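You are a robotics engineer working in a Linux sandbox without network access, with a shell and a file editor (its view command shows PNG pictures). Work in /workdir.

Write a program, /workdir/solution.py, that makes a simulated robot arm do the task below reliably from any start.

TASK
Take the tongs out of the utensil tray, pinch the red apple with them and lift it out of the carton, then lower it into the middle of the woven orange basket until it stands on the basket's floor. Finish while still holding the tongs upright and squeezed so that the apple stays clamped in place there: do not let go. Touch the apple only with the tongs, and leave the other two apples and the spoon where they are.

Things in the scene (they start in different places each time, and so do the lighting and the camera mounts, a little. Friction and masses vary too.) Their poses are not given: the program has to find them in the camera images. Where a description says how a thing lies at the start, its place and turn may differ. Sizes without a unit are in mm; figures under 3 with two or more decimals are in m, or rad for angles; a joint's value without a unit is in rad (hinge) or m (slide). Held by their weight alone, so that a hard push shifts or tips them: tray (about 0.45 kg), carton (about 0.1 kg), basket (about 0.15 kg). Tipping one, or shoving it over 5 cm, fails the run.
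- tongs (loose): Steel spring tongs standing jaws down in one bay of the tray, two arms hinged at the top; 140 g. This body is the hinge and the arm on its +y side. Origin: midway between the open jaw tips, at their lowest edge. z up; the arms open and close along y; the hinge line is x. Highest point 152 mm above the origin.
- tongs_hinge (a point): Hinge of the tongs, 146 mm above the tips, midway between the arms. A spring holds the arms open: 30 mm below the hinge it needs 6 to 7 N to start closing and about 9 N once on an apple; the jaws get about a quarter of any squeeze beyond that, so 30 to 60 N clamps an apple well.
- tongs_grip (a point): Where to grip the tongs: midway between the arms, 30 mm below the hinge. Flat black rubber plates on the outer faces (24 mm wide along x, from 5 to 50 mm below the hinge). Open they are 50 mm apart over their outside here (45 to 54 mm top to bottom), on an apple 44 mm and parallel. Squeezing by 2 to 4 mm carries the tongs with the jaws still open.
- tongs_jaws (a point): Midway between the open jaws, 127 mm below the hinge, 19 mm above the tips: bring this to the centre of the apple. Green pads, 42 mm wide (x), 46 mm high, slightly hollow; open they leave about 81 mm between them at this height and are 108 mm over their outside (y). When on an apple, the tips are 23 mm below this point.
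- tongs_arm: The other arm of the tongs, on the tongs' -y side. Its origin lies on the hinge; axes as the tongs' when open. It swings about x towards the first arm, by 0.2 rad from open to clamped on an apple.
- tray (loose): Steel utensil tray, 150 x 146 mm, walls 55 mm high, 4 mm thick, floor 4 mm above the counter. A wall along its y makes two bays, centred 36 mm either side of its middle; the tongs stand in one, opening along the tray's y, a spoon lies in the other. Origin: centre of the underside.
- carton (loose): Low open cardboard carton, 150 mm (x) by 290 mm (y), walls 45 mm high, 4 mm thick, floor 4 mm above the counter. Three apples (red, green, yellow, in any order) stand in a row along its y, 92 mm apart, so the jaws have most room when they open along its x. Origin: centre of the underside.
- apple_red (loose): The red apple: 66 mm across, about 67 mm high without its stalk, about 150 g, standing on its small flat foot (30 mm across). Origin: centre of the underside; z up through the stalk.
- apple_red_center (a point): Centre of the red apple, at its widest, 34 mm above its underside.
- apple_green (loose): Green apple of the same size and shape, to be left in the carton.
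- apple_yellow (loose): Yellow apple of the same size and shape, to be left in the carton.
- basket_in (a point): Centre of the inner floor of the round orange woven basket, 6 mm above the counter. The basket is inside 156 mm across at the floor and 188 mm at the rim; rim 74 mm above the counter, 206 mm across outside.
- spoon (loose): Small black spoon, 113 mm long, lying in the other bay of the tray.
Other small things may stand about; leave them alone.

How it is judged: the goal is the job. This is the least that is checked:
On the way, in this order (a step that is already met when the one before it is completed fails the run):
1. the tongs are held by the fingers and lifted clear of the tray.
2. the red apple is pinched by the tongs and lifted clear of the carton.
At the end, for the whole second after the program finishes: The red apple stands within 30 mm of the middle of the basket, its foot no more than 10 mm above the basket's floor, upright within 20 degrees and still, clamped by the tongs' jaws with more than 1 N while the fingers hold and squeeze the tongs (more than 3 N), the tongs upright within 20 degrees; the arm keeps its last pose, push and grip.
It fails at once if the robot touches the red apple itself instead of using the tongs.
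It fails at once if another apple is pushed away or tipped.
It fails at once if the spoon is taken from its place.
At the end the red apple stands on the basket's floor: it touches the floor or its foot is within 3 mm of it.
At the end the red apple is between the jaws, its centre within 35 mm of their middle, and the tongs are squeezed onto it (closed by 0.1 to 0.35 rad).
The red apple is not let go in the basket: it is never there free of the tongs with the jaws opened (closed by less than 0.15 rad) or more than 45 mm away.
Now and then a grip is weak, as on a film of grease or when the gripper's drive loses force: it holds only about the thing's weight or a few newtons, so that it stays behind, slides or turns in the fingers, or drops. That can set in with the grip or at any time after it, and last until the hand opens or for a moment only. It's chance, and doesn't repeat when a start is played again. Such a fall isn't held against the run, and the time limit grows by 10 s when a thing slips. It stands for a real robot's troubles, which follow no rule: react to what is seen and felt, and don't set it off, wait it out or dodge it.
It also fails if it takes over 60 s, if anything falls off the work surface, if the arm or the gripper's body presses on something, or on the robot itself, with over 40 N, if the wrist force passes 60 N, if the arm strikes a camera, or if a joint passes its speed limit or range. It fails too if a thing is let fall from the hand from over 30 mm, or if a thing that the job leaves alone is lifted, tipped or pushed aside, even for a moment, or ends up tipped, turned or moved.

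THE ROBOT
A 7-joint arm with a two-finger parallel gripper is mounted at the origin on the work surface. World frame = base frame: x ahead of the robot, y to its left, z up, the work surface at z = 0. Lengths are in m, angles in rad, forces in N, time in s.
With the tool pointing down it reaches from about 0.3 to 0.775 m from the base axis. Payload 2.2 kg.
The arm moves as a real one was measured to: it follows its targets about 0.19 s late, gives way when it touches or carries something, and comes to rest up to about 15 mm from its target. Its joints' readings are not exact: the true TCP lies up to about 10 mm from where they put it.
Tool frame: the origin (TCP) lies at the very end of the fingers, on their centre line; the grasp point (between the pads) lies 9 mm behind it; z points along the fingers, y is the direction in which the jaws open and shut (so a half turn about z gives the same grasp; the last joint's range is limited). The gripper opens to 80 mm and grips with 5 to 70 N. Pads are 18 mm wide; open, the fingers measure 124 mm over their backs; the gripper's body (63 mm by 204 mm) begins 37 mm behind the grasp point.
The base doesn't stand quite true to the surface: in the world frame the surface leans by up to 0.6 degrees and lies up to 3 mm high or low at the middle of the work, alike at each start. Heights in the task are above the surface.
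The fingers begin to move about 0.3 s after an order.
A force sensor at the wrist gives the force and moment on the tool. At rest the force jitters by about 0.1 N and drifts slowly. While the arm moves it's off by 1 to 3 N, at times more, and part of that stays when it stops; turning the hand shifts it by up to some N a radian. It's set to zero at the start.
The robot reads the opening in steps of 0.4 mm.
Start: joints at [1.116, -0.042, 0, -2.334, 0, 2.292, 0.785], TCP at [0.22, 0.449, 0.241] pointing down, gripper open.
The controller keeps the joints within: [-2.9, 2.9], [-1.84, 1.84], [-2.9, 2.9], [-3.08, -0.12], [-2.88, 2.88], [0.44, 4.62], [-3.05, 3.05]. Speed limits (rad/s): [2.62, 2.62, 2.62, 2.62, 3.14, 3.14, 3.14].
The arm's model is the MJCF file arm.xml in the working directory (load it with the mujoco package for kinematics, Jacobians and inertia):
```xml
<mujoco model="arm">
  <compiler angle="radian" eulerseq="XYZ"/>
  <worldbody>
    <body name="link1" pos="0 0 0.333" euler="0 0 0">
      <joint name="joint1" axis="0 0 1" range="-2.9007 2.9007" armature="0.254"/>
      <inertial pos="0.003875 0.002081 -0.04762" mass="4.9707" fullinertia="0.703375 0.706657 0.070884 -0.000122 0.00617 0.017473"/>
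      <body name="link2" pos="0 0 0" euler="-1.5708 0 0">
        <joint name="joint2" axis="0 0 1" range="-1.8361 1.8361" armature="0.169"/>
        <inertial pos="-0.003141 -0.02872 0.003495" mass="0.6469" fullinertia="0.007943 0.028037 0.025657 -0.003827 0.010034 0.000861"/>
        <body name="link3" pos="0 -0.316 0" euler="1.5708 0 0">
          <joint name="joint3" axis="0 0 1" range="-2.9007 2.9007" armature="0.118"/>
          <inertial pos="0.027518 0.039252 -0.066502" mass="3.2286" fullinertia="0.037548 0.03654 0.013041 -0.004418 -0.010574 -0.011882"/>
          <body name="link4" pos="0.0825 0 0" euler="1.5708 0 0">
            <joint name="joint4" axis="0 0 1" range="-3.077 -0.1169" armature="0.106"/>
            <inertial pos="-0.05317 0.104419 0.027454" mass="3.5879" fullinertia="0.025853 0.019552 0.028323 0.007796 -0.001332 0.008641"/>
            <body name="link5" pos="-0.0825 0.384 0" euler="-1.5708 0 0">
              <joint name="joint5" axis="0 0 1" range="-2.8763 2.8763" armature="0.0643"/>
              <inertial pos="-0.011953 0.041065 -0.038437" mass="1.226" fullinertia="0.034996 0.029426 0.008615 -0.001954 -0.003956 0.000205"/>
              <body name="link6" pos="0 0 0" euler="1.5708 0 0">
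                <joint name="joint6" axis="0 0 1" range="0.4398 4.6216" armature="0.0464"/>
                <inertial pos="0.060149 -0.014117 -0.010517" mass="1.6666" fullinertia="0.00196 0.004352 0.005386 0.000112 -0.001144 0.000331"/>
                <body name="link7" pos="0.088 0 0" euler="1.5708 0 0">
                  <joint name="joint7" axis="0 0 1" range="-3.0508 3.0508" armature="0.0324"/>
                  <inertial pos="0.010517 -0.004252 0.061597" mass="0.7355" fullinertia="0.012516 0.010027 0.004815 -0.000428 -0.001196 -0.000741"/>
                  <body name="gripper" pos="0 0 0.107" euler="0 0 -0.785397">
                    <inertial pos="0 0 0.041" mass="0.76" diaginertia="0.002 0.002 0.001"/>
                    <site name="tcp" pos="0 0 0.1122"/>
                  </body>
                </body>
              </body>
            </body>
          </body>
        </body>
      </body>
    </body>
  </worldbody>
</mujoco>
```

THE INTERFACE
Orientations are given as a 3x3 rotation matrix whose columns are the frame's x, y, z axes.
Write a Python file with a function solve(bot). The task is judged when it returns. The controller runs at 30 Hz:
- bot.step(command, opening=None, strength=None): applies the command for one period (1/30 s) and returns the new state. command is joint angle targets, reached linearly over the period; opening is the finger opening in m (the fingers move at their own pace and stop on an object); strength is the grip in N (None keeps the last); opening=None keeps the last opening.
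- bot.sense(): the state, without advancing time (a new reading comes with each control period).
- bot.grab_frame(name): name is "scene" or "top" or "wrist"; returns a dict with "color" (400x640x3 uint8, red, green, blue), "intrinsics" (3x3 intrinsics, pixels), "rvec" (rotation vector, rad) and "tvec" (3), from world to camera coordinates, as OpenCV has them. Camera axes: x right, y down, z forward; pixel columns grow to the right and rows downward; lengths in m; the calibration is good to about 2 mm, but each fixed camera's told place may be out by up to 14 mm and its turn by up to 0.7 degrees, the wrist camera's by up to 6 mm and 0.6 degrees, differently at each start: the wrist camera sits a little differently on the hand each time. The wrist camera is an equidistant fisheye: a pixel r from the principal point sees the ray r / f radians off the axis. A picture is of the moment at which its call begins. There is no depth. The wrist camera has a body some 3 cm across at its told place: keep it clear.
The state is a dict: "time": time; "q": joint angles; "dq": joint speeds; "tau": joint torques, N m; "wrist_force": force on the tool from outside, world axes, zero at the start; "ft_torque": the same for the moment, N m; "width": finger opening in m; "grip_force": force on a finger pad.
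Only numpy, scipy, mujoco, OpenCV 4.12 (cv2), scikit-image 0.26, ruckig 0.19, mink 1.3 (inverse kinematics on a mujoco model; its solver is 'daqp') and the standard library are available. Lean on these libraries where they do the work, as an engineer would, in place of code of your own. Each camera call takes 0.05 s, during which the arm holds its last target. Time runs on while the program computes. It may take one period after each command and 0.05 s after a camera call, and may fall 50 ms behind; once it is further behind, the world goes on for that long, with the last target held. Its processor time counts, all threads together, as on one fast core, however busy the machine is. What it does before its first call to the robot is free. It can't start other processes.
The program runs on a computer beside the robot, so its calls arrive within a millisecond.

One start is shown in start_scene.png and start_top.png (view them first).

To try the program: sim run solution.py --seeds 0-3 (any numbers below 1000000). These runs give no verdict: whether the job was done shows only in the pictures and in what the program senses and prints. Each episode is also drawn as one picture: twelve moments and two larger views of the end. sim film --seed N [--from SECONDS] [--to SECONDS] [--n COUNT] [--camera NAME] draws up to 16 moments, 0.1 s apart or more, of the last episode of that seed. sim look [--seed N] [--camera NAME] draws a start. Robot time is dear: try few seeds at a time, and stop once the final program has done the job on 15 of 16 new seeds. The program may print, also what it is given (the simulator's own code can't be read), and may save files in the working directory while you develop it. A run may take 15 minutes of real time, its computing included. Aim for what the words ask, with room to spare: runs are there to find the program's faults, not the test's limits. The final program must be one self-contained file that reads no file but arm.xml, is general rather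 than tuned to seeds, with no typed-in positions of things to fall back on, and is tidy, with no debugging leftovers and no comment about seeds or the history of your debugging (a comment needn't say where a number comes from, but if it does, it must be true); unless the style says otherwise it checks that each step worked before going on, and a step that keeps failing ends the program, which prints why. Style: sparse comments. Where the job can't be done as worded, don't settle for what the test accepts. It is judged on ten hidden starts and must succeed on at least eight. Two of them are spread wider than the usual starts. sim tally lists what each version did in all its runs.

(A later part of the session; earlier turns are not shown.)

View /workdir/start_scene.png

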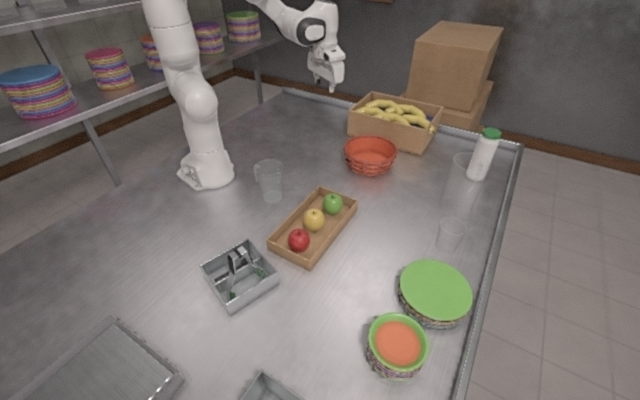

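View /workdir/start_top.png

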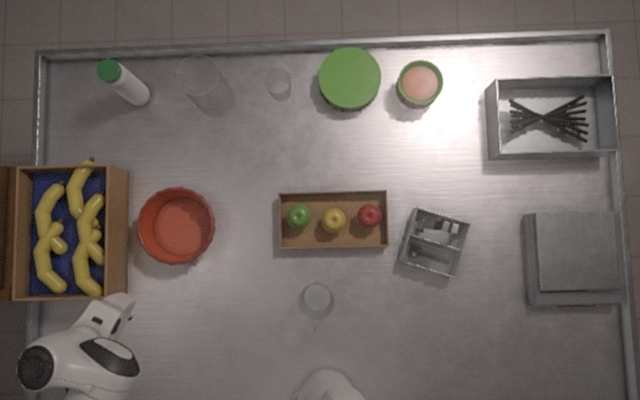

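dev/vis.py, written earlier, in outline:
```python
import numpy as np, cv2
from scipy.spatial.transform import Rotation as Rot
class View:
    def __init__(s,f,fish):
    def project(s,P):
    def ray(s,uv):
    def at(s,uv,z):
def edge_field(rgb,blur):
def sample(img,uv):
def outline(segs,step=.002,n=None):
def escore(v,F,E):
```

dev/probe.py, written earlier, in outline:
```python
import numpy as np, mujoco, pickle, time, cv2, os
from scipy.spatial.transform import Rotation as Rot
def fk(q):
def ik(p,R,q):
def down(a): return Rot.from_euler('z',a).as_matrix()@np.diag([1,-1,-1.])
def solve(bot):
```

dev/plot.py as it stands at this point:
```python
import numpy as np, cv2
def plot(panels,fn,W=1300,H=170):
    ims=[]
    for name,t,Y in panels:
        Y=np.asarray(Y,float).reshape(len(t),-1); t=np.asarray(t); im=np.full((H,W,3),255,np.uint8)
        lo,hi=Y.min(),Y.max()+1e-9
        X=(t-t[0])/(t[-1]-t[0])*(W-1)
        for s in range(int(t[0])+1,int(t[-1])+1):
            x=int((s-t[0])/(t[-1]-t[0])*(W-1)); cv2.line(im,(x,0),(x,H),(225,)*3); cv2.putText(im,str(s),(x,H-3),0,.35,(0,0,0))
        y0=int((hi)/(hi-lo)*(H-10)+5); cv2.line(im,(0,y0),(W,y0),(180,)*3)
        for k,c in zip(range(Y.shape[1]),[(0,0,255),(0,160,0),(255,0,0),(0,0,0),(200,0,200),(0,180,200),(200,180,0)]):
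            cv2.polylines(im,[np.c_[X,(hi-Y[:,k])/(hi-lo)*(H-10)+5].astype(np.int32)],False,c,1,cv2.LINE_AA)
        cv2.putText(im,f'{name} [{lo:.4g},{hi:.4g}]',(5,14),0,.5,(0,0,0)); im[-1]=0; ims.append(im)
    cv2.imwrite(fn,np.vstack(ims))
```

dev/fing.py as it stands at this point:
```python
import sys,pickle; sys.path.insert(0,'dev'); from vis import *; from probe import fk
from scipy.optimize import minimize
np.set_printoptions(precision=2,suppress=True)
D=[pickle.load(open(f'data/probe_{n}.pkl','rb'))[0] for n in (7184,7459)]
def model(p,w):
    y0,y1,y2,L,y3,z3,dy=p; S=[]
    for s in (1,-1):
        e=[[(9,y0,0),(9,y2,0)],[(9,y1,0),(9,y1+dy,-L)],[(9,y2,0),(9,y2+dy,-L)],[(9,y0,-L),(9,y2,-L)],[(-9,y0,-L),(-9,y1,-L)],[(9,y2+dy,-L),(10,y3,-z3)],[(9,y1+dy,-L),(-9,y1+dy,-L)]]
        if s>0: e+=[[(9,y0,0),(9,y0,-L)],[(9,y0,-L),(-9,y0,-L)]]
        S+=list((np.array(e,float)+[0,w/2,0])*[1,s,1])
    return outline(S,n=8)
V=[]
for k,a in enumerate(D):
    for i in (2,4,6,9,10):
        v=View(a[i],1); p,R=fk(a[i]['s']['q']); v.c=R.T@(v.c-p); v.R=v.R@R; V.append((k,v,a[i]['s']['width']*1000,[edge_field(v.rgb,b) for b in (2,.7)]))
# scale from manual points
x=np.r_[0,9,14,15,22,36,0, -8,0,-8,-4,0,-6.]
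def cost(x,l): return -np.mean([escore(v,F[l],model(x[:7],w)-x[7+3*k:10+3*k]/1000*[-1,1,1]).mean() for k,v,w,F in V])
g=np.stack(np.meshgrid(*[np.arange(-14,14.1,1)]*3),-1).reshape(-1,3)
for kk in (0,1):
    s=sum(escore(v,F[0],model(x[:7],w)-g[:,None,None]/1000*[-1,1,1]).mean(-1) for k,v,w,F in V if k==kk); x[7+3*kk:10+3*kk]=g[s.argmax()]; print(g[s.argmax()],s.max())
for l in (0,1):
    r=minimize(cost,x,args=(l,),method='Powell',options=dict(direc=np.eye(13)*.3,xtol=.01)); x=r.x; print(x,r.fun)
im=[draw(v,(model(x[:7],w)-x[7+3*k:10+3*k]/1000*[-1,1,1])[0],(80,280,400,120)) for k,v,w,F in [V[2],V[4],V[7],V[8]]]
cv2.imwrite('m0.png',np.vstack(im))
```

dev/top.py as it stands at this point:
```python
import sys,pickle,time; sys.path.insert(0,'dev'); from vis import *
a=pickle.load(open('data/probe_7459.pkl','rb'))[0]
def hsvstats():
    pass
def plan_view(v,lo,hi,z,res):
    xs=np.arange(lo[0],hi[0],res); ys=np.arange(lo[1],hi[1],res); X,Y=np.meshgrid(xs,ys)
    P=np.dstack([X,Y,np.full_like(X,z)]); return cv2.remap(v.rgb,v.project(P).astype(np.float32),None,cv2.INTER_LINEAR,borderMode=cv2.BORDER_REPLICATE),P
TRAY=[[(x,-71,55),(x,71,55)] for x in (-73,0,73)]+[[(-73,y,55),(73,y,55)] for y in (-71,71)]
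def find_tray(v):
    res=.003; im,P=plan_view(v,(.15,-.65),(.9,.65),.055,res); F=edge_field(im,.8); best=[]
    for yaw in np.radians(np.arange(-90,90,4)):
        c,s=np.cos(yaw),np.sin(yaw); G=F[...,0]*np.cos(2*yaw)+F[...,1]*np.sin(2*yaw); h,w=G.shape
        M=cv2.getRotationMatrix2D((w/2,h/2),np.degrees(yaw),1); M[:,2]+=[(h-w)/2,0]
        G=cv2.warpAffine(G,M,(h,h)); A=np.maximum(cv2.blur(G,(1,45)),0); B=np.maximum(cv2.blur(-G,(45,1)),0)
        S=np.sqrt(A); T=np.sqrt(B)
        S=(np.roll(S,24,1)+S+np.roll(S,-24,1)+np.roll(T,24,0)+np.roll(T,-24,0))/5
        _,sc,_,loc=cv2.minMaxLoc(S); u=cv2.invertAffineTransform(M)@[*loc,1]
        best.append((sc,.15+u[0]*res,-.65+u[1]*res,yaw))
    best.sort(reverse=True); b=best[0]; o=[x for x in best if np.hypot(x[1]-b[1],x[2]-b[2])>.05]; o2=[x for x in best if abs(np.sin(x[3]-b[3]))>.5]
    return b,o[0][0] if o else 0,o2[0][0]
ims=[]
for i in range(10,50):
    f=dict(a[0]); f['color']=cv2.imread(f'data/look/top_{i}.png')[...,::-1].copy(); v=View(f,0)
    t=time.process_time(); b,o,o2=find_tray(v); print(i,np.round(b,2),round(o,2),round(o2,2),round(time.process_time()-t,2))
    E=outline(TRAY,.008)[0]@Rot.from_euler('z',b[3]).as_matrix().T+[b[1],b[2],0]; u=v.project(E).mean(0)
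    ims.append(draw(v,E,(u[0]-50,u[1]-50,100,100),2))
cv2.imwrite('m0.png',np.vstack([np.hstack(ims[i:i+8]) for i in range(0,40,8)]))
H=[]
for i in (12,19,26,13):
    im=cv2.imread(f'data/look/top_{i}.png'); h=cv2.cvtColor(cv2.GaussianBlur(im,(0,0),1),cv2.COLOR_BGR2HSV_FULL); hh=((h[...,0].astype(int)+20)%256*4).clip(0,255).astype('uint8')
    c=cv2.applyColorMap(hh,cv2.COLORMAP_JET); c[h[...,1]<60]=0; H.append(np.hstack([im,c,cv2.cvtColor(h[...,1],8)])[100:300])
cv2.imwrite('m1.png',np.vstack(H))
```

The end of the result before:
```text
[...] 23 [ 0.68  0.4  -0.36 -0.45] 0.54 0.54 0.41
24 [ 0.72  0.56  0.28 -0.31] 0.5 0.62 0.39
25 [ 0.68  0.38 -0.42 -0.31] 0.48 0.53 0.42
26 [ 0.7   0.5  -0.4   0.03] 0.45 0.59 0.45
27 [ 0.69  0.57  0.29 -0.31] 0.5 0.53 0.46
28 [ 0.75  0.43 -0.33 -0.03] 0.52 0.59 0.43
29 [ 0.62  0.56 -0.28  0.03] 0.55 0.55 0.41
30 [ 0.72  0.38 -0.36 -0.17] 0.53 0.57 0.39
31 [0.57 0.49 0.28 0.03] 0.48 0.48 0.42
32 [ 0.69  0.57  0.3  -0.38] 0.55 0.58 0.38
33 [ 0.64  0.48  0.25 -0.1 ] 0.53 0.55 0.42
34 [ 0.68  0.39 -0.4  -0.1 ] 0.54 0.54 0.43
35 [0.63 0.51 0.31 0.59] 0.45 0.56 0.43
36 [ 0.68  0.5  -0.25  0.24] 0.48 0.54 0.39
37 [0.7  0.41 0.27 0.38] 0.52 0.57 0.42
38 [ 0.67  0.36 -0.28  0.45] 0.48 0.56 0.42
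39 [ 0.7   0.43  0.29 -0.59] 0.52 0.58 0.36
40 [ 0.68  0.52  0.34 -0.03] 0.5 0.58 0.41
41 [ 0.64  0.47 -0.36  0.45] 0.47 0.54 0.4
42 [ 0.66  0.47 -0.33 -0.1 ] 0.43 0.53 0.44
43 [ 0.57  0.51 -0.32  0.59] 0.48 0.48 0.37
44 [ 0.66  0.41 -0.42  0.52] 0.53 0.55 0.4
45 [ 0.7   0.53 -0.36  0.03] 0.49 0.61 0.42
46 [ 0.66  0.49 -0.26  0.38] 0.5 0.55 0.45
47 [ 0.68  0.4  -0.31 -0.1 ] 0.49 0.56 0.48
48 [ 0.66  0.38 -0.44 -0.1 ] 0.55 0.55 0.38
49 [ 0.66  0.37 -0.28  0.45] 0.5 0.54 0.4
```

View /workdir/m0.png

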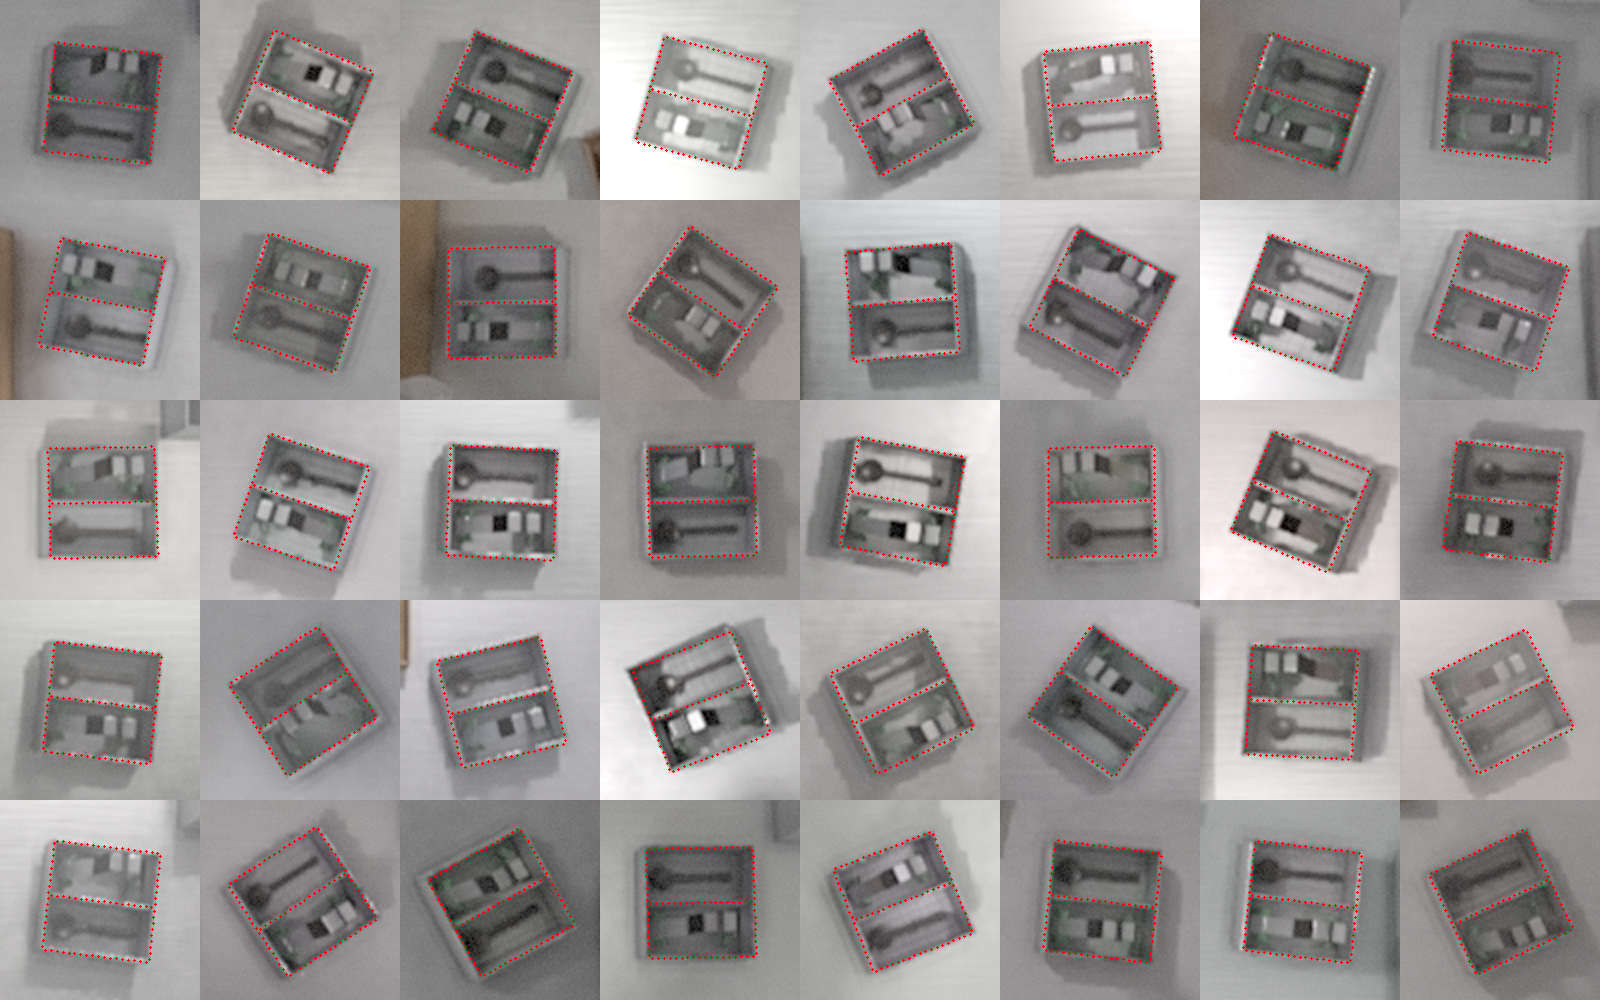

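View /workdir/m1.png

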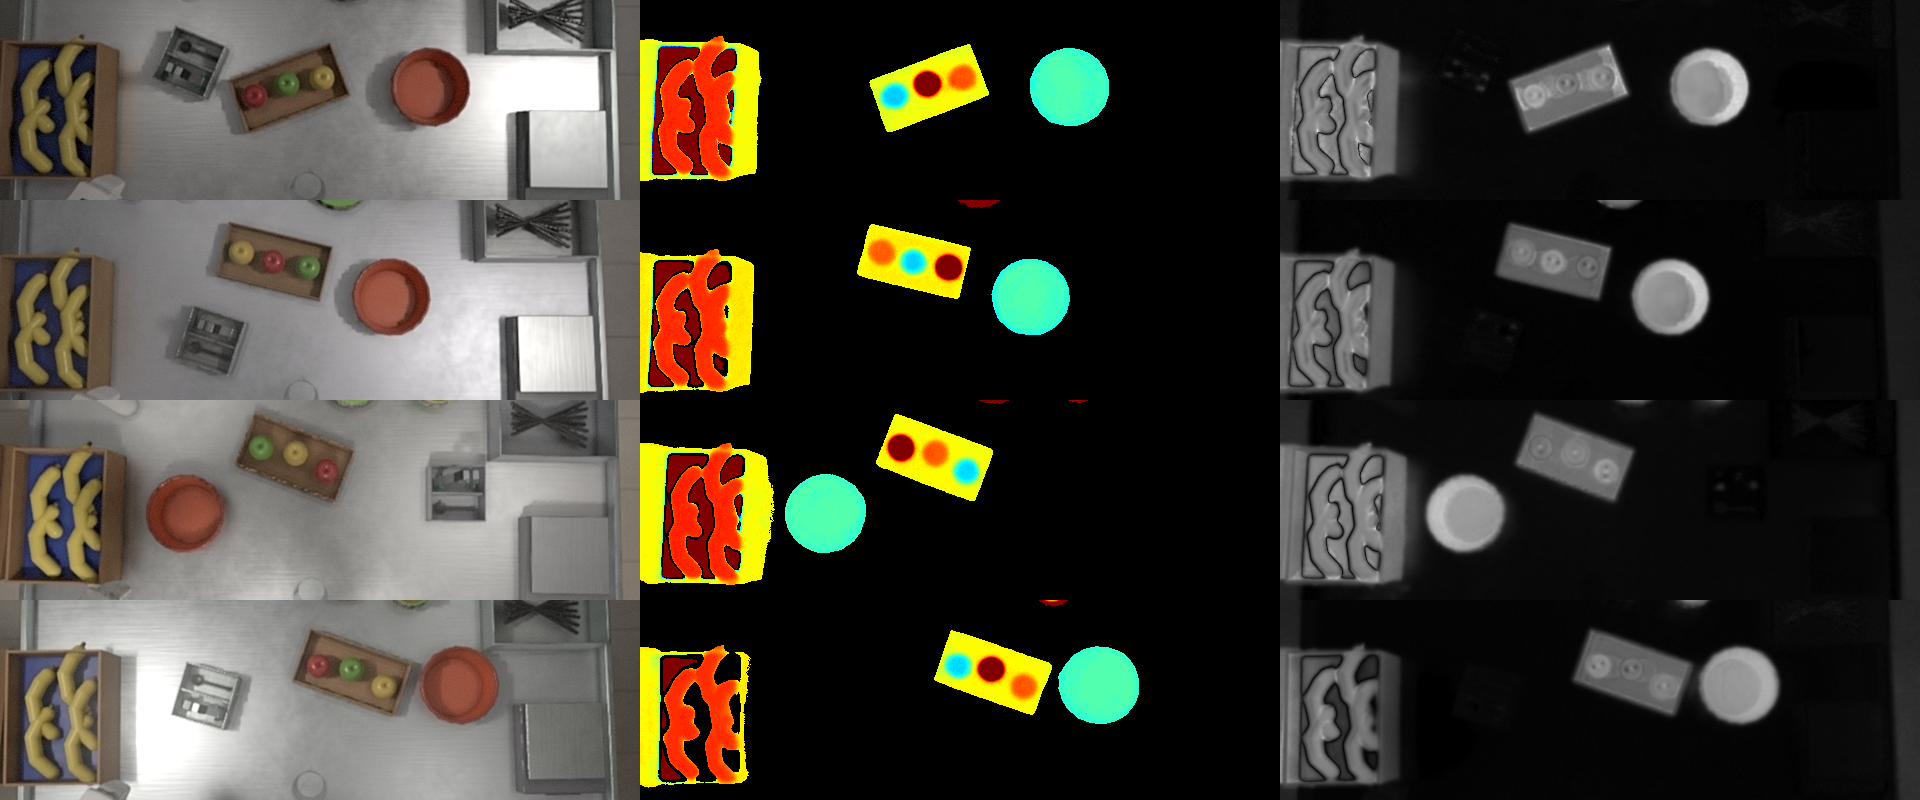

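```bash
cd /workdir; cat > dev/tg.py <<'E'
import sys,pickle; sys.path.insert(0,'dev'); from vis import *; from probe import fk
from scipy.optimize import minimize
np.set_printoptions(precision=2,suppress=True,linewidth=150)
D=[pickle.load(open(f'data/probe_{n}.pkl','rb'))[0] for n in (7184,7459)]
off=[np.array([6.5,0,0]),np.array([1,.2,3])]
def model(p):
    hx,hy,zt,zi,px,pr=p; S=[]
    for s in (1,-1):
        e=[[(-hx,hy,zt),(hx,hy,zt)],[(-px,pr,147),(px,pr,147)]]
        for t in (1,-1): e+=[[(t*hx,pr+1,zi),(t*hx,hy,zt)],[(t*12,22.5,141),(t*12,27,96)]]
        e+=[[(-12,22.5,141),(12,22.5,141)],[(-12,27,96),(12,27,96)]]
        S+=list(np.array(e,float)*[1,s,1])
    return outline(S,n=10)
TRAY=outline([[(x,-71,55),(x,71,55)] for x in (-73,0,73)]+[[(-73,y,55),(73,y,55)] for y in (-71,71)],.005)
def place(E,x):
    x=np.atleast_2d(x); R=Rot.from_euler('z',x[:,3]/100).as_matrix(); return np.einsum('kij,anj->kani',R,E)+x[:,None,None,:3]/1000
ims=[]
for k,i,g in [(0,6,(529,-319,4,-30)),(0,7,(532,-312,4,-30)),(0,5,(529,-319,4,-30)),(0,4,(529,-319,4,-30)),(1,3,(435,280,4,-30)),(1,2,(435,280,4,-30))]:
    f=D[k][i]; v=View(f,1); p,R=fk(f['s']['q']); v.c=v.c+R@off[k]/1000; F=[edge_field(v.rgb,b) for b in (1.5,.6)]
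    sh=[11,19,150,148,13,4]; E=model(sh)
    G=np.stack(np.meshgrid(np.arange(-30,30,2.),np.arange(-30,30,2.),[0],[-8,-4,0,4,8]),-1).reshape(-1,4)+g
    s=escore(v,F[0],place(E,G)).mean(-1); x=G[s.argmax()]
    r=minimize(lambda x:-escore(v,F[1],place(E,x)).mean(),x,method='Nelder-Mead',options=dict(initial_simplex=x+np.r_[np.zeros((1,4)),np.eye(4)*2])); x=r.x
    G=np.stack(np.meshgrid(np.arange(-60,60,2.),np.arange(-30,30,2.),[0],[-4,0,4]),-1).reshape(-1,4)+g-[0,0,4,0]; y=G[escore(v,F[0],place(TRAY,G)).mean(-1).argmax()]
    r2=minimize(lambda x:-escore(v,F[1],place(TRAY,x)).mean(),y,method='Nelder-Mead',options=dict(initial_simplex=y+np.r_[np.zeros((1,4)),np.eye(4)*2]))
    print(x,r.fun,r2.x,r2.fun); P=place(E,x)[0,0]; u=v.project(P).mean(0); ims.append(draw(v,np.r_[P,place(TRAY,r2.x)[0,0]],(u[0]-80,u[1]-60,160,120)))
cv2.imwrite('m0.png',np.vstack([np.hstack(ims[i:i+2]) for i in range(0,6,2)]))
E
python dev/tg.py
```

View /workdir/m0.png

```text
[ 535.87 -320.28   -0.28  -28.86] -0.4021294497910115 [ 502.46 -310.83   -0.4   -29.91] -0.5140386302053386
[ 536.42 -318.28    0.79  -31.45] -0.4359790184920245 [ 500.84 -309.36   -2.93  -29.78] -0.46248443021240476
[ 536.29 -322.12   -4.67  -29.84] -0.3460235911488908 [ 498.15 -311.25    0.91  -29.79] -0.4834970939545679
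[ 537.69 -319.46   11.25  -31.99] -0.2600201980353775 [ 504.96 -309.64    5.07  -30.05] -0.4262229152409038
[464.82 277.53   3.11 -33.92] -0.5155001773738591 [493.34 268.78   0.11 -33.22] -0.412362239813498
[471.07 275.97   4.35 -33.64] -0.30711918181422565 [455.6  282.79  -6.87 -34.44] -0.27184272814872984
```

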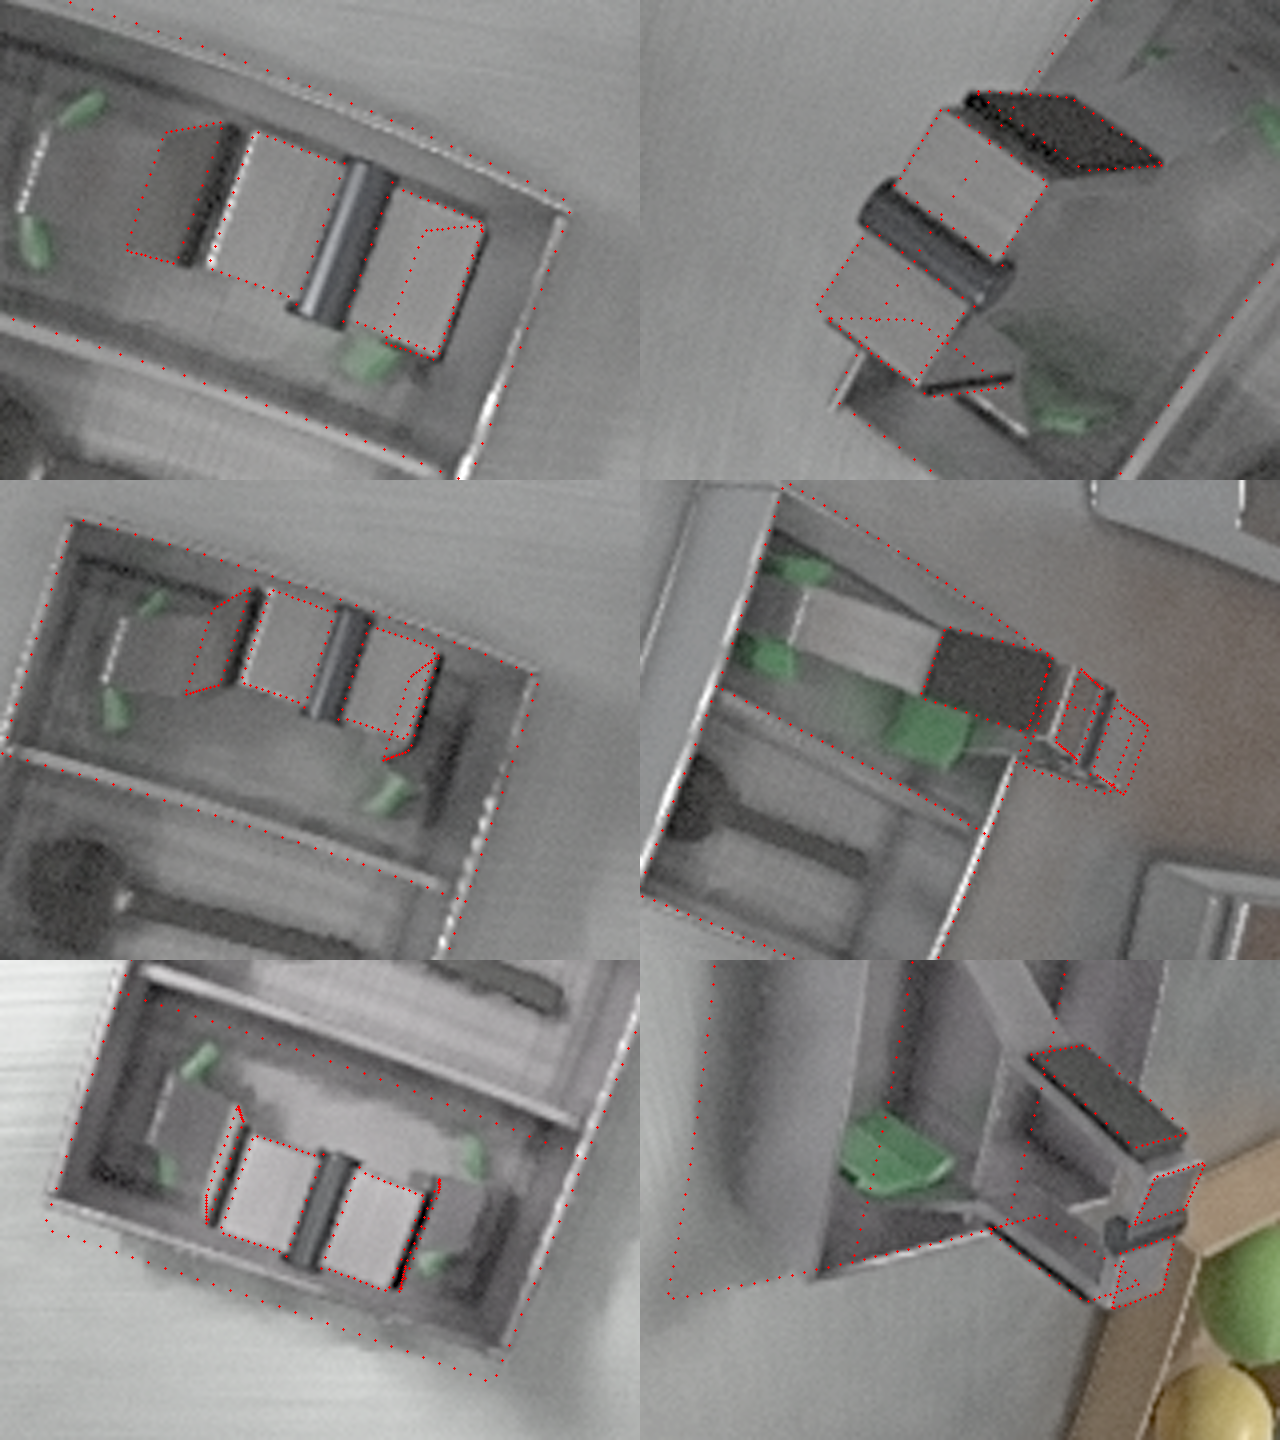

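```bash
cd /workdir; cat > solution.py <<'E'
"""Take the tongs from the tray, pinch the red apple and stand it in the basket."""
from collections import deque

import cv2
import mink
import mujoco
import numpy as np
import ruckig
from scipy.optimize import least_squares, minimize
from scipy.spatial.transform import Rotation

DT = 1 / 30
UP = np.array([0.0, 0.0, 1.0])

TRAY_FLOOR, TRAY_RIM = 0.004, 0.055
CARTON_FLOOR = 0.004
BASKET_FLOOR, BASKET_RIM, BASKET_RADIUS = 0.006, 0.074, 0.103
APPLE_RADIUS, APPLE_CENTRE = 0.033, 0.034
HINGE, JAWS = 0.146, 0.019
TCP_OVER_TIPS = 0.111
TRAVEL = 0.105
OPEN = 0.08

RED, ORANGE, BROWN, GREEN = (-20, 6), (7, 20), (21, 38), (80, 170)


class Failed(Exception):
    """A step did not work."""


# ---------------------------------------------------------------- arm

def hand_rotation(yaw, pitch=0.0):
    return Rotation.from_euler("ZY", [yaw, pitch]).as_matrix() @ np.diag([1.0, -1.0, -1.0])


class Arm:
    """Straight-line moves of the pose (x, y, z, yaw, pitch), compensating the arm's soft servo."""

    FRICTION = np.array([0.8, 0.9, 0.63, 0.77, 0.63, 0.72, 0.43])
    JOINT_K = np.diag([40.0, 30, 50, 25, 35, 25, 10])
    JOINT_D = np.diag([4.6, 6.8, 5.7, 5.7, 3.4, 2.3, 1.1])
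    TOOL_K = np.diag([500.0] * 3 + [30.0] * 3)
    TOOL_D = np.diag([41.0] * 3 + [3.2] * 3)
    SAG = 3.3

    def __init__(self, bot):
        self.bot = bot
        self.model = mujoco.MjModel.from_xml_path("arm.xml")
        self.data = mujoco.MjData(self.model)
        self.plan = mink.Configuration(self.model)
        self.reach = mink.FrameTask("tcp", "site", position_cost=1.0, orientation_cost=0.5)
        self.posture = mink.PostureTask(self.model, cost=[0, 0, 0.02, 0, 0, 0, 0])
        self.posture.set_target(np.zeros(7))
        self.limits = [mink.ConfigurationLimit(self.model, min_distance_from_limits=0.04)]
        self.state = bot.sense()
        q = np.array(self.state["q"])
        self.plan.update(q)
        p, R = self.tcp()
        self.pose = np.r_[p, np.arctan2(R[1, 0], R[0, 0]), 0.0]
        self.history = deque([q] * 8, maxlen=8)
        self.forces = deque([np.zeros(3)], maxlen=8)
        self.heading = np.zeros(7)
        self.trim = np.zeros(7)
        self.load = 0.0
        self.opening, self.strength = OPEN, 20.0

    def tcp(self):
        self.data.qpos[:] = self.state["q"]
        mujoco.mj_kinematics(self.model, self.data)
        return self.data.site_xpos[0].copy(), self.data.site_xmat[0].reshape(3, 3).copy()

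    def force(self, n=8):
        return np.mean(list(self.forces)[-n:], axis=0)

    def step(self, integrate=True):
        goal = mink.SO3.from_matrix(hand_rotation(*self.pose[3:]))
        self.reach.set_target(mink.SE3.from_rotation_and_translation(goal, self.pose[:3]))
        for _ in range(2):
            v = mink.solve_ik(self.plan, [self.reach, self.posture], DT, "daqp", 1e-6, limits=self.limits)
            self.plan.integrate_inplace(v, DT)
        q, past = self.plan.q, self.history
        speed = (q - past[-1]) / DT
        acceleration = (q - 2 * past[-1] + past[-2]) / DT**2
        past.append(q)
        self.heading = np.clip(self.heading + speed * DT / 0.001, -1, 1)

        J, inertial = np.zeros((6, 7)), np.zeros(7)
        mujoco.mj_jacBody(self.model, self.plan.data, J[:3], J[3:], self.model.body("gripper").id)
        mujoco.mj_crb(self.model, self.plan.data)
        mujoco.mj_mulM(self.model, self.plan.data, inertial, acceleration)
        torque = (self.FRICTION * self.heading + inertial + J[2] * (self.SAG + self.load)
                  + (self.JOINT_D + J.T @ self.TOOL_D @ J) @ speed)
        lead = np.linalg.solve(self.JOINT_K + J.T @ self.TOOL_K @ J, torque)

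        error = np.clip(past[-4] - self.state["q"], -0.03, 0.03)
        if integrate:
            pace = np.abs(past[-1] - past[0]).max() / (7 * DT)
            self.trim = np.clip(self.trim + 2 * DT * error / (1 + (pace / 0.3) ** 2), -0.04, 0.04)
        self.state = self.bot.step(q + lead + self.trim + 0.7 * error, self.opening, self.strength)
        self.forces.append(np.array(self.state["wrist_force"]))

    def wait(self, seconds, integrate=True):
        for _ in range(round(seconds / DT)):
            self.step(integrate)

    def move(self, goal, speed=0.4, stop=None, settle=0.35):
        """Returns False if stop() ended the move early."""
        inp = ruckig.InputParameter(5)
        inp.current_position, inp.target_position = list(self.pose), list(goal)
        inp.max_velocity = [speed] * 3 + [1.2, 0.6]
        inp.max_acceleration = [0.7] * 3 + [2.5, 1.5]
        inp.max_jerk = [2.5] * 3 + [9.0, 6.0]
        inp.synchronization = ruckig.Synchronization.Phase
        path = ruckig.Trajectory(5)
        ruckig.Ruckig(5).calculate(inp, path)
        for t in np.arange(DT, path.duration + DT + settle, DT):
            self.pose = np.array(path.at_time(min(t, path.duration))[0])
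            self.step()
            if stop and stop():
                return False
        return True

    def move_z(self, z, **options):
        return self.move(np.r_[self.pose[:2], z, self.pose[3:]], **options)

    def grip(self, opening, strength):
        self.opening, self.strength = opening, strength
        self.wait(0.4)
        widths = deque(maxlen=6)
        for _ in range(60):
            self.step()
            widths.append(self.state["width"])
            if len(widths) == widths.maxlen and np.ptp(widths) < 0.0003:
                break
        return self.state["width"]


# ---------------------------------------------------------------- pictures

class View:
    """One picture with its camera model."""

    def __init__(self, frame, fisheye):
        self.rgb = frame["color"]
        self.K = np.array(frame["intrinsics"])
        self.R = cv2.Rodrigues(np.array(frame["rvec"], float))[0]
        self.centre = -self.R.T @ np.array(frame["tvec"])
        self.fisheye = fisheye
        self.fields = {}

    def project(self, points):
        X = (points - self.centre) @ self.R.T
        r = np.hypot(X[..., 0], X[..., 1]) + 1e-9
        scale = np.arctan2(r, X[..., 2]) / r if self.fisheye else 1 / X[..., 2]
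        return X[..., :2] * scale[..., None] * np.diag(self.K)[:2] + self.K[:2, 2]

    def rays(self, pixels):
        a = (pixels - self.K[:2, 2]) / np.diag(self.K)[:2]
        r = np.linalg.norm(a, axis=-1, keepdims=True) + 1e-9
        angle = r if self.fisheye else np.arctan(r)
        return np.concatenate([a / r * np.sin(angle), np.cos(angle)], -1) @ self.R

    def at_height(self, pixels, z):
        rays = self.rays(pixels)
        return self.centre + rays * (z - self.centre[2]) / rays[..., 2:]

    def mask(self, hues, saturation=0.3):
        smooth = cv2.GaussianBlur(self.rgb.astype(np.float32), (0, 0), 0.8)
        h, s, v = cv2.split(cv2.cvtColor(smooth, cv2.COLOR_RGB2HSV))
        return (((h - hues[0]) % 360 < hues[1] - hues[0]) & (s > saturation) & (v > 20)).astype(np.uint8)

    def contours(self, hues):
        mask = cv2.morphologyEx(self.mask(hues), cv2.MORPH_OPEN, np.ones((3, 3), np.uint8))
        found, _ = cv2.findContours(mask, cv2.RETR_EXTERNAL, cv2.CHAIN_APPROX_NONE)
        return [c[:, 0].astype(float) for c in found if cv2.contourArea(c) > 80]

    def edge_match(self, outline, blur):
        """How well the picture's edges run along outlines of shape (..., 2, n, 3)."""
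        if blur not in self.fields:
            self.fields[blur] = edge_field(self.rgb, blur)
        pixels = self.project(outline)
        at = pixels[..., 0, :, :]
        tx, ty = np.moveaxis(pixels[..., 1, :, :] - at, -1, 0)
        grid = at.reshape(-1, *at.shape[-2:]).astype(np.float32)
        f = cv2.remap(self.fields[blur], grid, None, cv2.INTER_LINEAR).reshape(at.shape)
        return ((f[..., 0] * (ty**2 - tx**2) - f[..., 1] * 2 * tx * ty) / (tx**2 + ty**2 + 1e-9)).mean(-1)


def edge_field(rgb, blur):
    """Edge direction as a doubled angle, with a strength that saturates at 1."""
    grey = np.log(cv2.cvtColor(rgb, cv2.COLOR_RGB2GRAY).astype(np.float32) + 25)
    grey = cv2.GaussianBlur(grey, (0, 0), 0.7)
    gx, gy = cv2.Scharr(grey, -1, 1, 0) / 32, cv2.Scharr(grey, -1, 0, 1) / 32
    size = np.hypot(gx, gy)
    weight = 1 / ((size + 0.012) * (size + 0.05))
    return cv2.GaussianBlur(np.dstack([(gx * gx - gy * gy) * weight, 2 * gx * gy * weight]), (0, 0), blur)


def outline(segments, n=6):
    """Points along segments given in mm, each with a second point that gives its direction."""
    a, b = np.moveaxis(np.array(segments, float) / 1000, 1, 0)
    points = a[:, None] + (np.arange(n)[:, None] + 0.5) / n * (b - a)[:, None]
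    along = (b - a) / np.linalg.norm(b - a, axis=1, keepdims=True)
    return np.stack([points, points + 0.001 * along[:, None]]).reshape(2, -1, 3)


def mirrored(segments, axis):
    flip = np.where(np.arange(3) == axis, -1, 1)
    return np.concatenate([segments, np.array(segments) * flip])


def best_fit(score, start, spans, steps):
    """Maximise score(candidates, blur) on a grid about start, then refine."""
    axes = [np.arange(-round(span / step), round(span / step) + 1) * step for span, step in zip(spans, steps)]
    grid = start + np.stack(np.meshgrid(*axes), -1).reshape(-1, len(axes))
    x = grid[np.concatenate([score(part, 1.6) for part in np.array_split(grid, len(grid) // 500 + 1)]).argmax()]
    for blur in (1.6, 0.7):
        simplex = np.vstack([np.zeros(len(x)), 0.6 * np.eye(len(x))])
        fit = minimize(lambda u: -score((x + u * steps)[None], blur)[0], simplex[0], method="Nelder-Mead",
                       options=dict(initial_simplex=simplex, xatol=0.05, fatol=1e-3, maxfev=200))
        x = x + fit.x * steps
    return x, -fit.fun


def finger_outline(width):
    finger = np.array([[(9, 0, 0), (9, 14.5, 0)], [(9, 9.4, 0), (9, 9.4, -14)], [(9, 14.5, 0), (9, 14.5, -14)],
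                       [(9, 0, -14), (9, 14.5, -14)], [(-9, 0, -14), (-9, 9.4, -14)],
                       [(9, 9.4, -14), (-9, 9.4, -14)]])
    return outline(mirrored(finger + [0, 500 * width, 0], 1))


TONGS_HEAD = outline(mirrored(np.concatenate([
    [[(-11, 19, 150), (11, 19, 150)], [(-13, 4, 147), (13, 4, 147)], [(-12, 22.5, 141), (12, 22.5, 141)]],
    mirrored([[(11, 5, 148), (11, 19, 150)], [(12, 22.5, 141), (12, 27, 96)]], 0)]), 1))


def place(points, poses):
    """Points moved to each of the poses (x, y, z, yaw)."""
    R = Rotation.from_euler("z", poses[:, 3:4]).as_matrix()
    return points @ R.transpose(0, 2, 1)[:, None] + poses[:, None, None, :3]


def find_tray(top):
    """Centre and yaw of the tray, from its rim and middle wall in a plan view."""
    cell, corner, size = 0.003, np.array([0.15, -0.65]), 434
    xy = corner + cell * np.dstack(np.meshgrid(np.arange(250), np.arange(size)))
    pixels = top.project(np.dstack([xy, np.full(xy.shape[:2], TRAY_RIM)])).astype(np.float32)
    plan = cv2.remap(top.rgb, pixels, None, cv2.INTER_LINEAR, borderMode=cv2.BORDER_REPLICATE)
    coloured = cv2.remap(top.mask((0, 360), 0.35), pixels, None, cv2.INTER_NEAREST)
    field = edge_field(plan, 0.8) * (1 - cv2.dilate(coloured, np.ones((3, 3))))[..., None]
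    half, wall = round(0.072 / cell), round(0.135 / cell)
    found = []
    for degrees in range(-90, 90, 4):
        yaw = np.radians(degrees)
        turn = cv2.getRotationMatrix2D((plan.shape[1] / 2, size / 2), degrees, 1)
        turn[0, 2] += (size - plan.shape[1]) / 2
        edges = cv2.warpAffine(field @ np.float32([np.cos(2 * yaw), np.sin(2 * yaw)]), turn, (size, size))
        along = np.sqrt(np.maximum(cv2.blur(edges, (1, wall)), 0))
        across = np.sqrt(np.maximum(cv2.blur(-edges, (wall, 1)), 0))
        walls = along + sum(np.roll(along, k, 1) + np.roll(across, k, 0) for k in (-half, half))
        _, score, _, at = cv2.minMaxLoc(walls / 5)
        found.append((score, *(corner + cell * cv2.invertAffineTransform(turn) @ [*at, 1]), yaw))
    score, x, y, yaw = max(found)
    if score < 0.45:
        raise Failed("the tray is not in view")
    return np.array([x, y]), yaw


def find_carton(top):
    """Centre of the carton and the direction of its short side."""
    found = []
    for contour in top.contours(BROWN):
        centre, sides, degrees = cv2.minAreaRect(top.at_height(contour, 0.04)[:, :2].astype(np.float32))
        misfit = np.abs(np.sort(sides) - [0.15, 0.29]).sum()
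        found.append((misfit, *centre, np.radians(degrees + 90 * (sides[0] > sides[1]))))
    if not found or min(found)[0] > 0.09:
        raise Failed("the carton is not in view")
    _, x, y, yaw = min(found)
    return np.array([x, y]), yaw


def fit_round(contours, distances, guess, radius, tolerance):
    """Centre (x, y) of the round thing that most of a contour follows, and the share of its rim seen."""
    best = None, 0.0
    for contour in contours:
        offsets = distances(contour)
        centre = guess(contour)
        for scale in (4 * tolerance, tolerance, tolerance / 2):
            centre = least_squares(lambda c: np.linalg.norm(offsets(c), axis=1) - radius, centre,
                                   loss="cauchy", f_scale=scale, x_scale=0.01, max_nfev=15).x
        v = offsets(centre)
        v = v[np.abs(np.linalg.norm(v, axis=1) - radius) < tolerance]
        share = len(np.unique(np.floor(np.degrees(np.arctan2(v[:, 1], v[:, 0])) / 10))) / 36
        if share > best[1]:
            best = centre, share
    return best


def find_basket(view, ground=0.0):
    z = ground + BASKET_RIM - 0.003

    def distances(contour):
        rim = view.at_height(contour, z)[:, :2]
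        return lambda centre: rim - centre

    def guess(contour):
        return np.array(cv2.minEnclosingCircle(view.at_height(contour, z)[:, :2].astype(np.float32))[0])

    centre, share = fit_round(view.contours(ORANGE), distances, guess, BASKET_RADIUS - 0.001, 0.007)
    return centre if share > 0.4 else None


def find_apple(view, z):
    """Centre of the red apple, taken as a ball whose centre is at height z."""
    def distances(contour):
        rays = view.rays(contour)

        def offsets(centre):
            d = np.r_[centre, z] - view.centre
            return rays * (rays @ d)[:, None] - d
        return offsets

    def guess(contour):
        return view.at_height(contour.mean(0), z)[:2]

    centre, share = fit_round(view.contours(RED), distances, guess, APPLE_RADIUS - 0.001, 0.005)
    return np.r_[centre, z] if share > 0.4 else None


# ---------------------------------------------------------------- the job

class Job:
    def __init__(self, bot):
        self.bot = bot
        self.arm = Arm(bot)
        self.mount = np.zeros(3)
        self.ground = 0.0

    def look(self):
        view = View(self.bot.grab_frame("wrist"), fisheye=True)
        self.arm.state = self.bot.sense()
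        view.hand = self.arm.tcp()
        view.centre = view.centre + view.hand[1] @ self.mount
        return view

    def calibrate(self, views):
        """Find where the wrist camera sits on the hand from the open fingers in its pictures."""
        fingers = finger_outline(self.arm.state["width"])

        def score(shifts, blur):
            points = fingers - shifts[:, None, None]
            return np.mean([v.edge_match(points @ v.hand[1].T + v.hand[0], blur) for v in views], axis=0)

        shift, match = best_fit(score, np.array([.003,0,.003]), [0.009] * 3, [0.0015] * 3)
        print('mount', shift*1000, match)
        self.mount = self.mount + shift
        for view in views:
            view.centre = view.centre + view.hand[1] @ shift

    def fit_tongs(self, views, start, spans):
        def score(poses, blur):
            points = place(TONGS_HEAD, poses)
            return np.mean([view.edge_match(points, blur) for view in views], axis=0)

        pose, match = best_fit(score, start, spans, [0.002, 0.002, 0.002, 0.06])
        print('tongs', pose, match)
        return pose, match

    def run(self):
        arm = self.arm
        top = View(self.bot.grab_frame("top"), fisheye=False)
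        first = self.look()
        tray, yaw = find_tray(top)
        carton, cyaw = find_carton(top)
        basket = find_basket(top)
        apple = find_apple(top, CARTON_FLOOR + APPLE_CENTRE)
        print(tray, yaw, carton, cyaw, basket, apple)
        ahead = np.array([np.cos(yaw), np.sin(yaw)])
        arm.move(np.r_[tray - 0.05 * ahead, 0.25, yaw, 0])
        v1 = self.look()
        self.calibrate([first, v1])
        fits = [self.fit_tongs([v1], np.r_[tray + s * 0.036 * ahead, TRAY_FLOOR, yaw], [0.03, 0.03, 0, 0.06]) for s in (-1, 1)]
        tongs = max(fits, key=lambda f: f[1])[0]
        arm.move(np.r_[tongs[:2], 0.185, tongs[3], 0])
        v2 = self.look()
        tongs, _ = self.fit_tongs([v1, v2], tongs, [0.006, 0.006, 0.01, 0])
        self.ground = tongs[2] - TRAY_FLOOR
        arm.move(np.r_[tongs[:2], 0.17, tongs[3], 0], settle=0)
        arm.move_z(tongs[2] + TCP_OVER_TIPS, speed=0.08)
        self.look()
        w = arm.grip(0.03, 5)
        print('w', w, arm.state['grip_force'])
        self.look()
        print('w', arm.grip(w - 0.0025, 30), arm.state['grip_force'])
        self.look()
        arm.load = 1.4
        arm.move_z(self.ground + TRAVEL + TCP_OVER_TIPS, speed=0.15)
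        self.look()
        hy = cyaw % np.pi
        hy = (cyaw + np.pi / 2) % np.pi
        arm.move(np.r_[apple[:2], arm.pose[2], hy, 0])
        apple = find_apple(self.look(), self.ground + CARTON_FLOOR + APPLE_CENTRE)
        print('apple', apple)
        arm.move(np.r_[apple[:2], arm.pose[2] - 0.015, hy, 0])
        print('apple', find_apple(self.look(), apple[2]))
        arm.move_z(apple[2] - JAWS + TCP_OVER_TIPS + 0.002, speed=0.08)
        self.look()
        print('w', arm.grip(0.03, 50), arm.state['grip_force'])
        self.look()
        arm.load = 2.9
        arm.move_z(self.ground + TRAVEL + TCP_OVER_TIPS + 0.01, speed=0.15)
        self.look()
        arm.move(np.r_[basket, arm.pose[2:]])
        basket = find_basket(self.look(), self.ground)
        print('basket', basket)
        arm.move(np.r_[basket, arm.pose[2:]], settle=0)
        z = apple[2] - JAWS + TCP_OVER_TIPS + 0.004
        arm.move_z(z + 0.015, speed=0.12, settle=0.5)
        f0 = arm.force()[2]
        print(arm.move_z(z - 0.015, speed=0.015, stop=lambda: arm.force(3)[2] - f0 > 3), arm.tcp()[0][2] - z)
        arm.wait(1, False)
        print(arm.force()[2] - f0)
        self.look()


def solve(bot):
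    try:
        Job(bot).run()
    except Failed as reason:
        print(f"Stopped: {reason}")
E
cat > dev/rec.py <<'E'

_solve=solve
def solve(bot):
    import pickle
    np.set_printoptions(precision=4,suppress=True,linewidth=160)
    class B:
        frames=[]; log=[]
        def sense(s): return bot.sense()
        def step(s,c,o=None,st=None):
            r=bot.step(c,o,st); s.log.append((np.array(c),r,o,st,ARM[0].pose.copy())); return r
        def grab_frame(s,n):
            f=bot.grab_frame(n); s.frames.append(dict(f,name=n,s=bot.sense())); return f
    ARM=[]; i0=Arm.__init__
    def init(self,b): ARM.append(self); i0(self,b)
    Arm.__init__=init
    b=B()
    try: _solve(b)
    finally:
        tag=int(b.frames[0]['color'].sum())%100000; print('rec',tag)
        pickle.dump((b.frames,b.log),open(f'data/r{tag}.pkl','wb'))
E
cat > dev/go.sh <<'E'
cd /workdir; cat solution.py $2 dev/rec.py > dev/run.py; sim run dev/run.py --seeds $1 | tee data/out.txt
awk '/^seed [0-9]+:/{s=$2; sub(":","",s)} /^ +rec /{system("mv data/r"$2".pkl data/s"s".pkl")}' data/out.txt
E
cat > dev/show.py <<'E'
import sys,pickle; sys.path.insert(0,'dev'); from plot import *; from probe import fk
fr,log=pickle.load(open(f'data/s{sys.argv[1]}.pkl','rb'))
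t=np.array([l[1]['time'] for l in log]); P=np.array([fk(l[1]['q'])[0] for l in log]); D=np.array([l[4][:3] for l in log]); D=np.r_[D[:1],D[:1],D[:-2]]
k=(t>float(sys.argv[2]))&(t<float(sys.argv[3])) if len(sys.argv)>2 else t>0
g=lambda n: np.array([l[1][n] for l in log])[k]
plot([('z',t[k],P[k,2]),('err',t[k],np.clip((P-D)[k]*1000,-8,8)),('F',t[k],g('wrist_force')),('M',t[k],g('ft_torque')),('w',t[k],np.clip(g('width'),0.036,.056)),('grip',t[k],g('grip_force'))],'m0.png',W=1500,H=190)
w=[cv2.putText(f['color'][...,::-1].copy(),'%d %.1f'%(i,f['s']['time']),(5,20),0,.7,(0,255,255),2) for i,f in enumerate(fr) if f['name']=='wrist' and t[k][0]-1<=f['s']['time']<=t[k][-1]+1]
w=w[:18]; w+=[w[0]*0]*(-len(w)%3); cv2.imwrite('m1.png',np.vstack([np.hstack(w[i:i+3]) for i in range(0,len(w),3)]))
E
python - <<'E'
import sys,pickle,time; sys.path.insert(0,'.'); from solution import *
a=pickle.load(open('data/probe_7459.pkl','rb'))[0]
for i in range(10,50):
    f=dict(a[0]); f['color']=cv2.imread(f'data/look/top_{i}.png')[...,::-1].copy(); v=View(f,0); t=time.process_time()
    print(i,np.r_[find_tray(v)].round(2),np.r_[find_carton(v)].round(2),find_basket(v).round(2),find_apple(v,.038).round(2),round(time.process_time()-t,2))
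E
```

```text
10 [ 0.52 -0.35 -0.1 ] [0.48 0.01 0.41] [0.44 0.37] [ 0.53 -0.07  0.04] 0.36
11 [ 0.36 -0.3  -0.38] [0.48 0.07 0.08] [0.36 0.36] [ 0.48 -0.04  0.04] 0.38
12 [ 0.58  0.32 -0.38] [0.51 0.05 0.38] [ 0.52 -0.32] [0.49 0.15 0.04] 0.34
13 [ 0.48  0.27 -0.24] [ 0.56 -0.12  2.82] [ 0.52 -0.4 ] [ 0.56 -0.02  0.04] 0.37
14 [0.54 0.26 0.52] [ 0.61 -0.08  2.66] [ 0.48 -0.38] [ 0.56 -0.16  0.04] 0.37
15 [ 0.47 -0.26  0.1 ] [0.51 0.05 0.34] [0.4  0.35] [0.48 0.14 0.04] 0.34
16 [ 0.43  0.34 -0.31] [ 0.61 -0.08  0.23] [ 0.51 -0.39] [ 0.61 -0.07  0.04] 0.38
Traceback (most recent call last):
  File "<stdin>", line 5, in <module>
AttributeError: 'NoneType' object has no attribute 'round'
```

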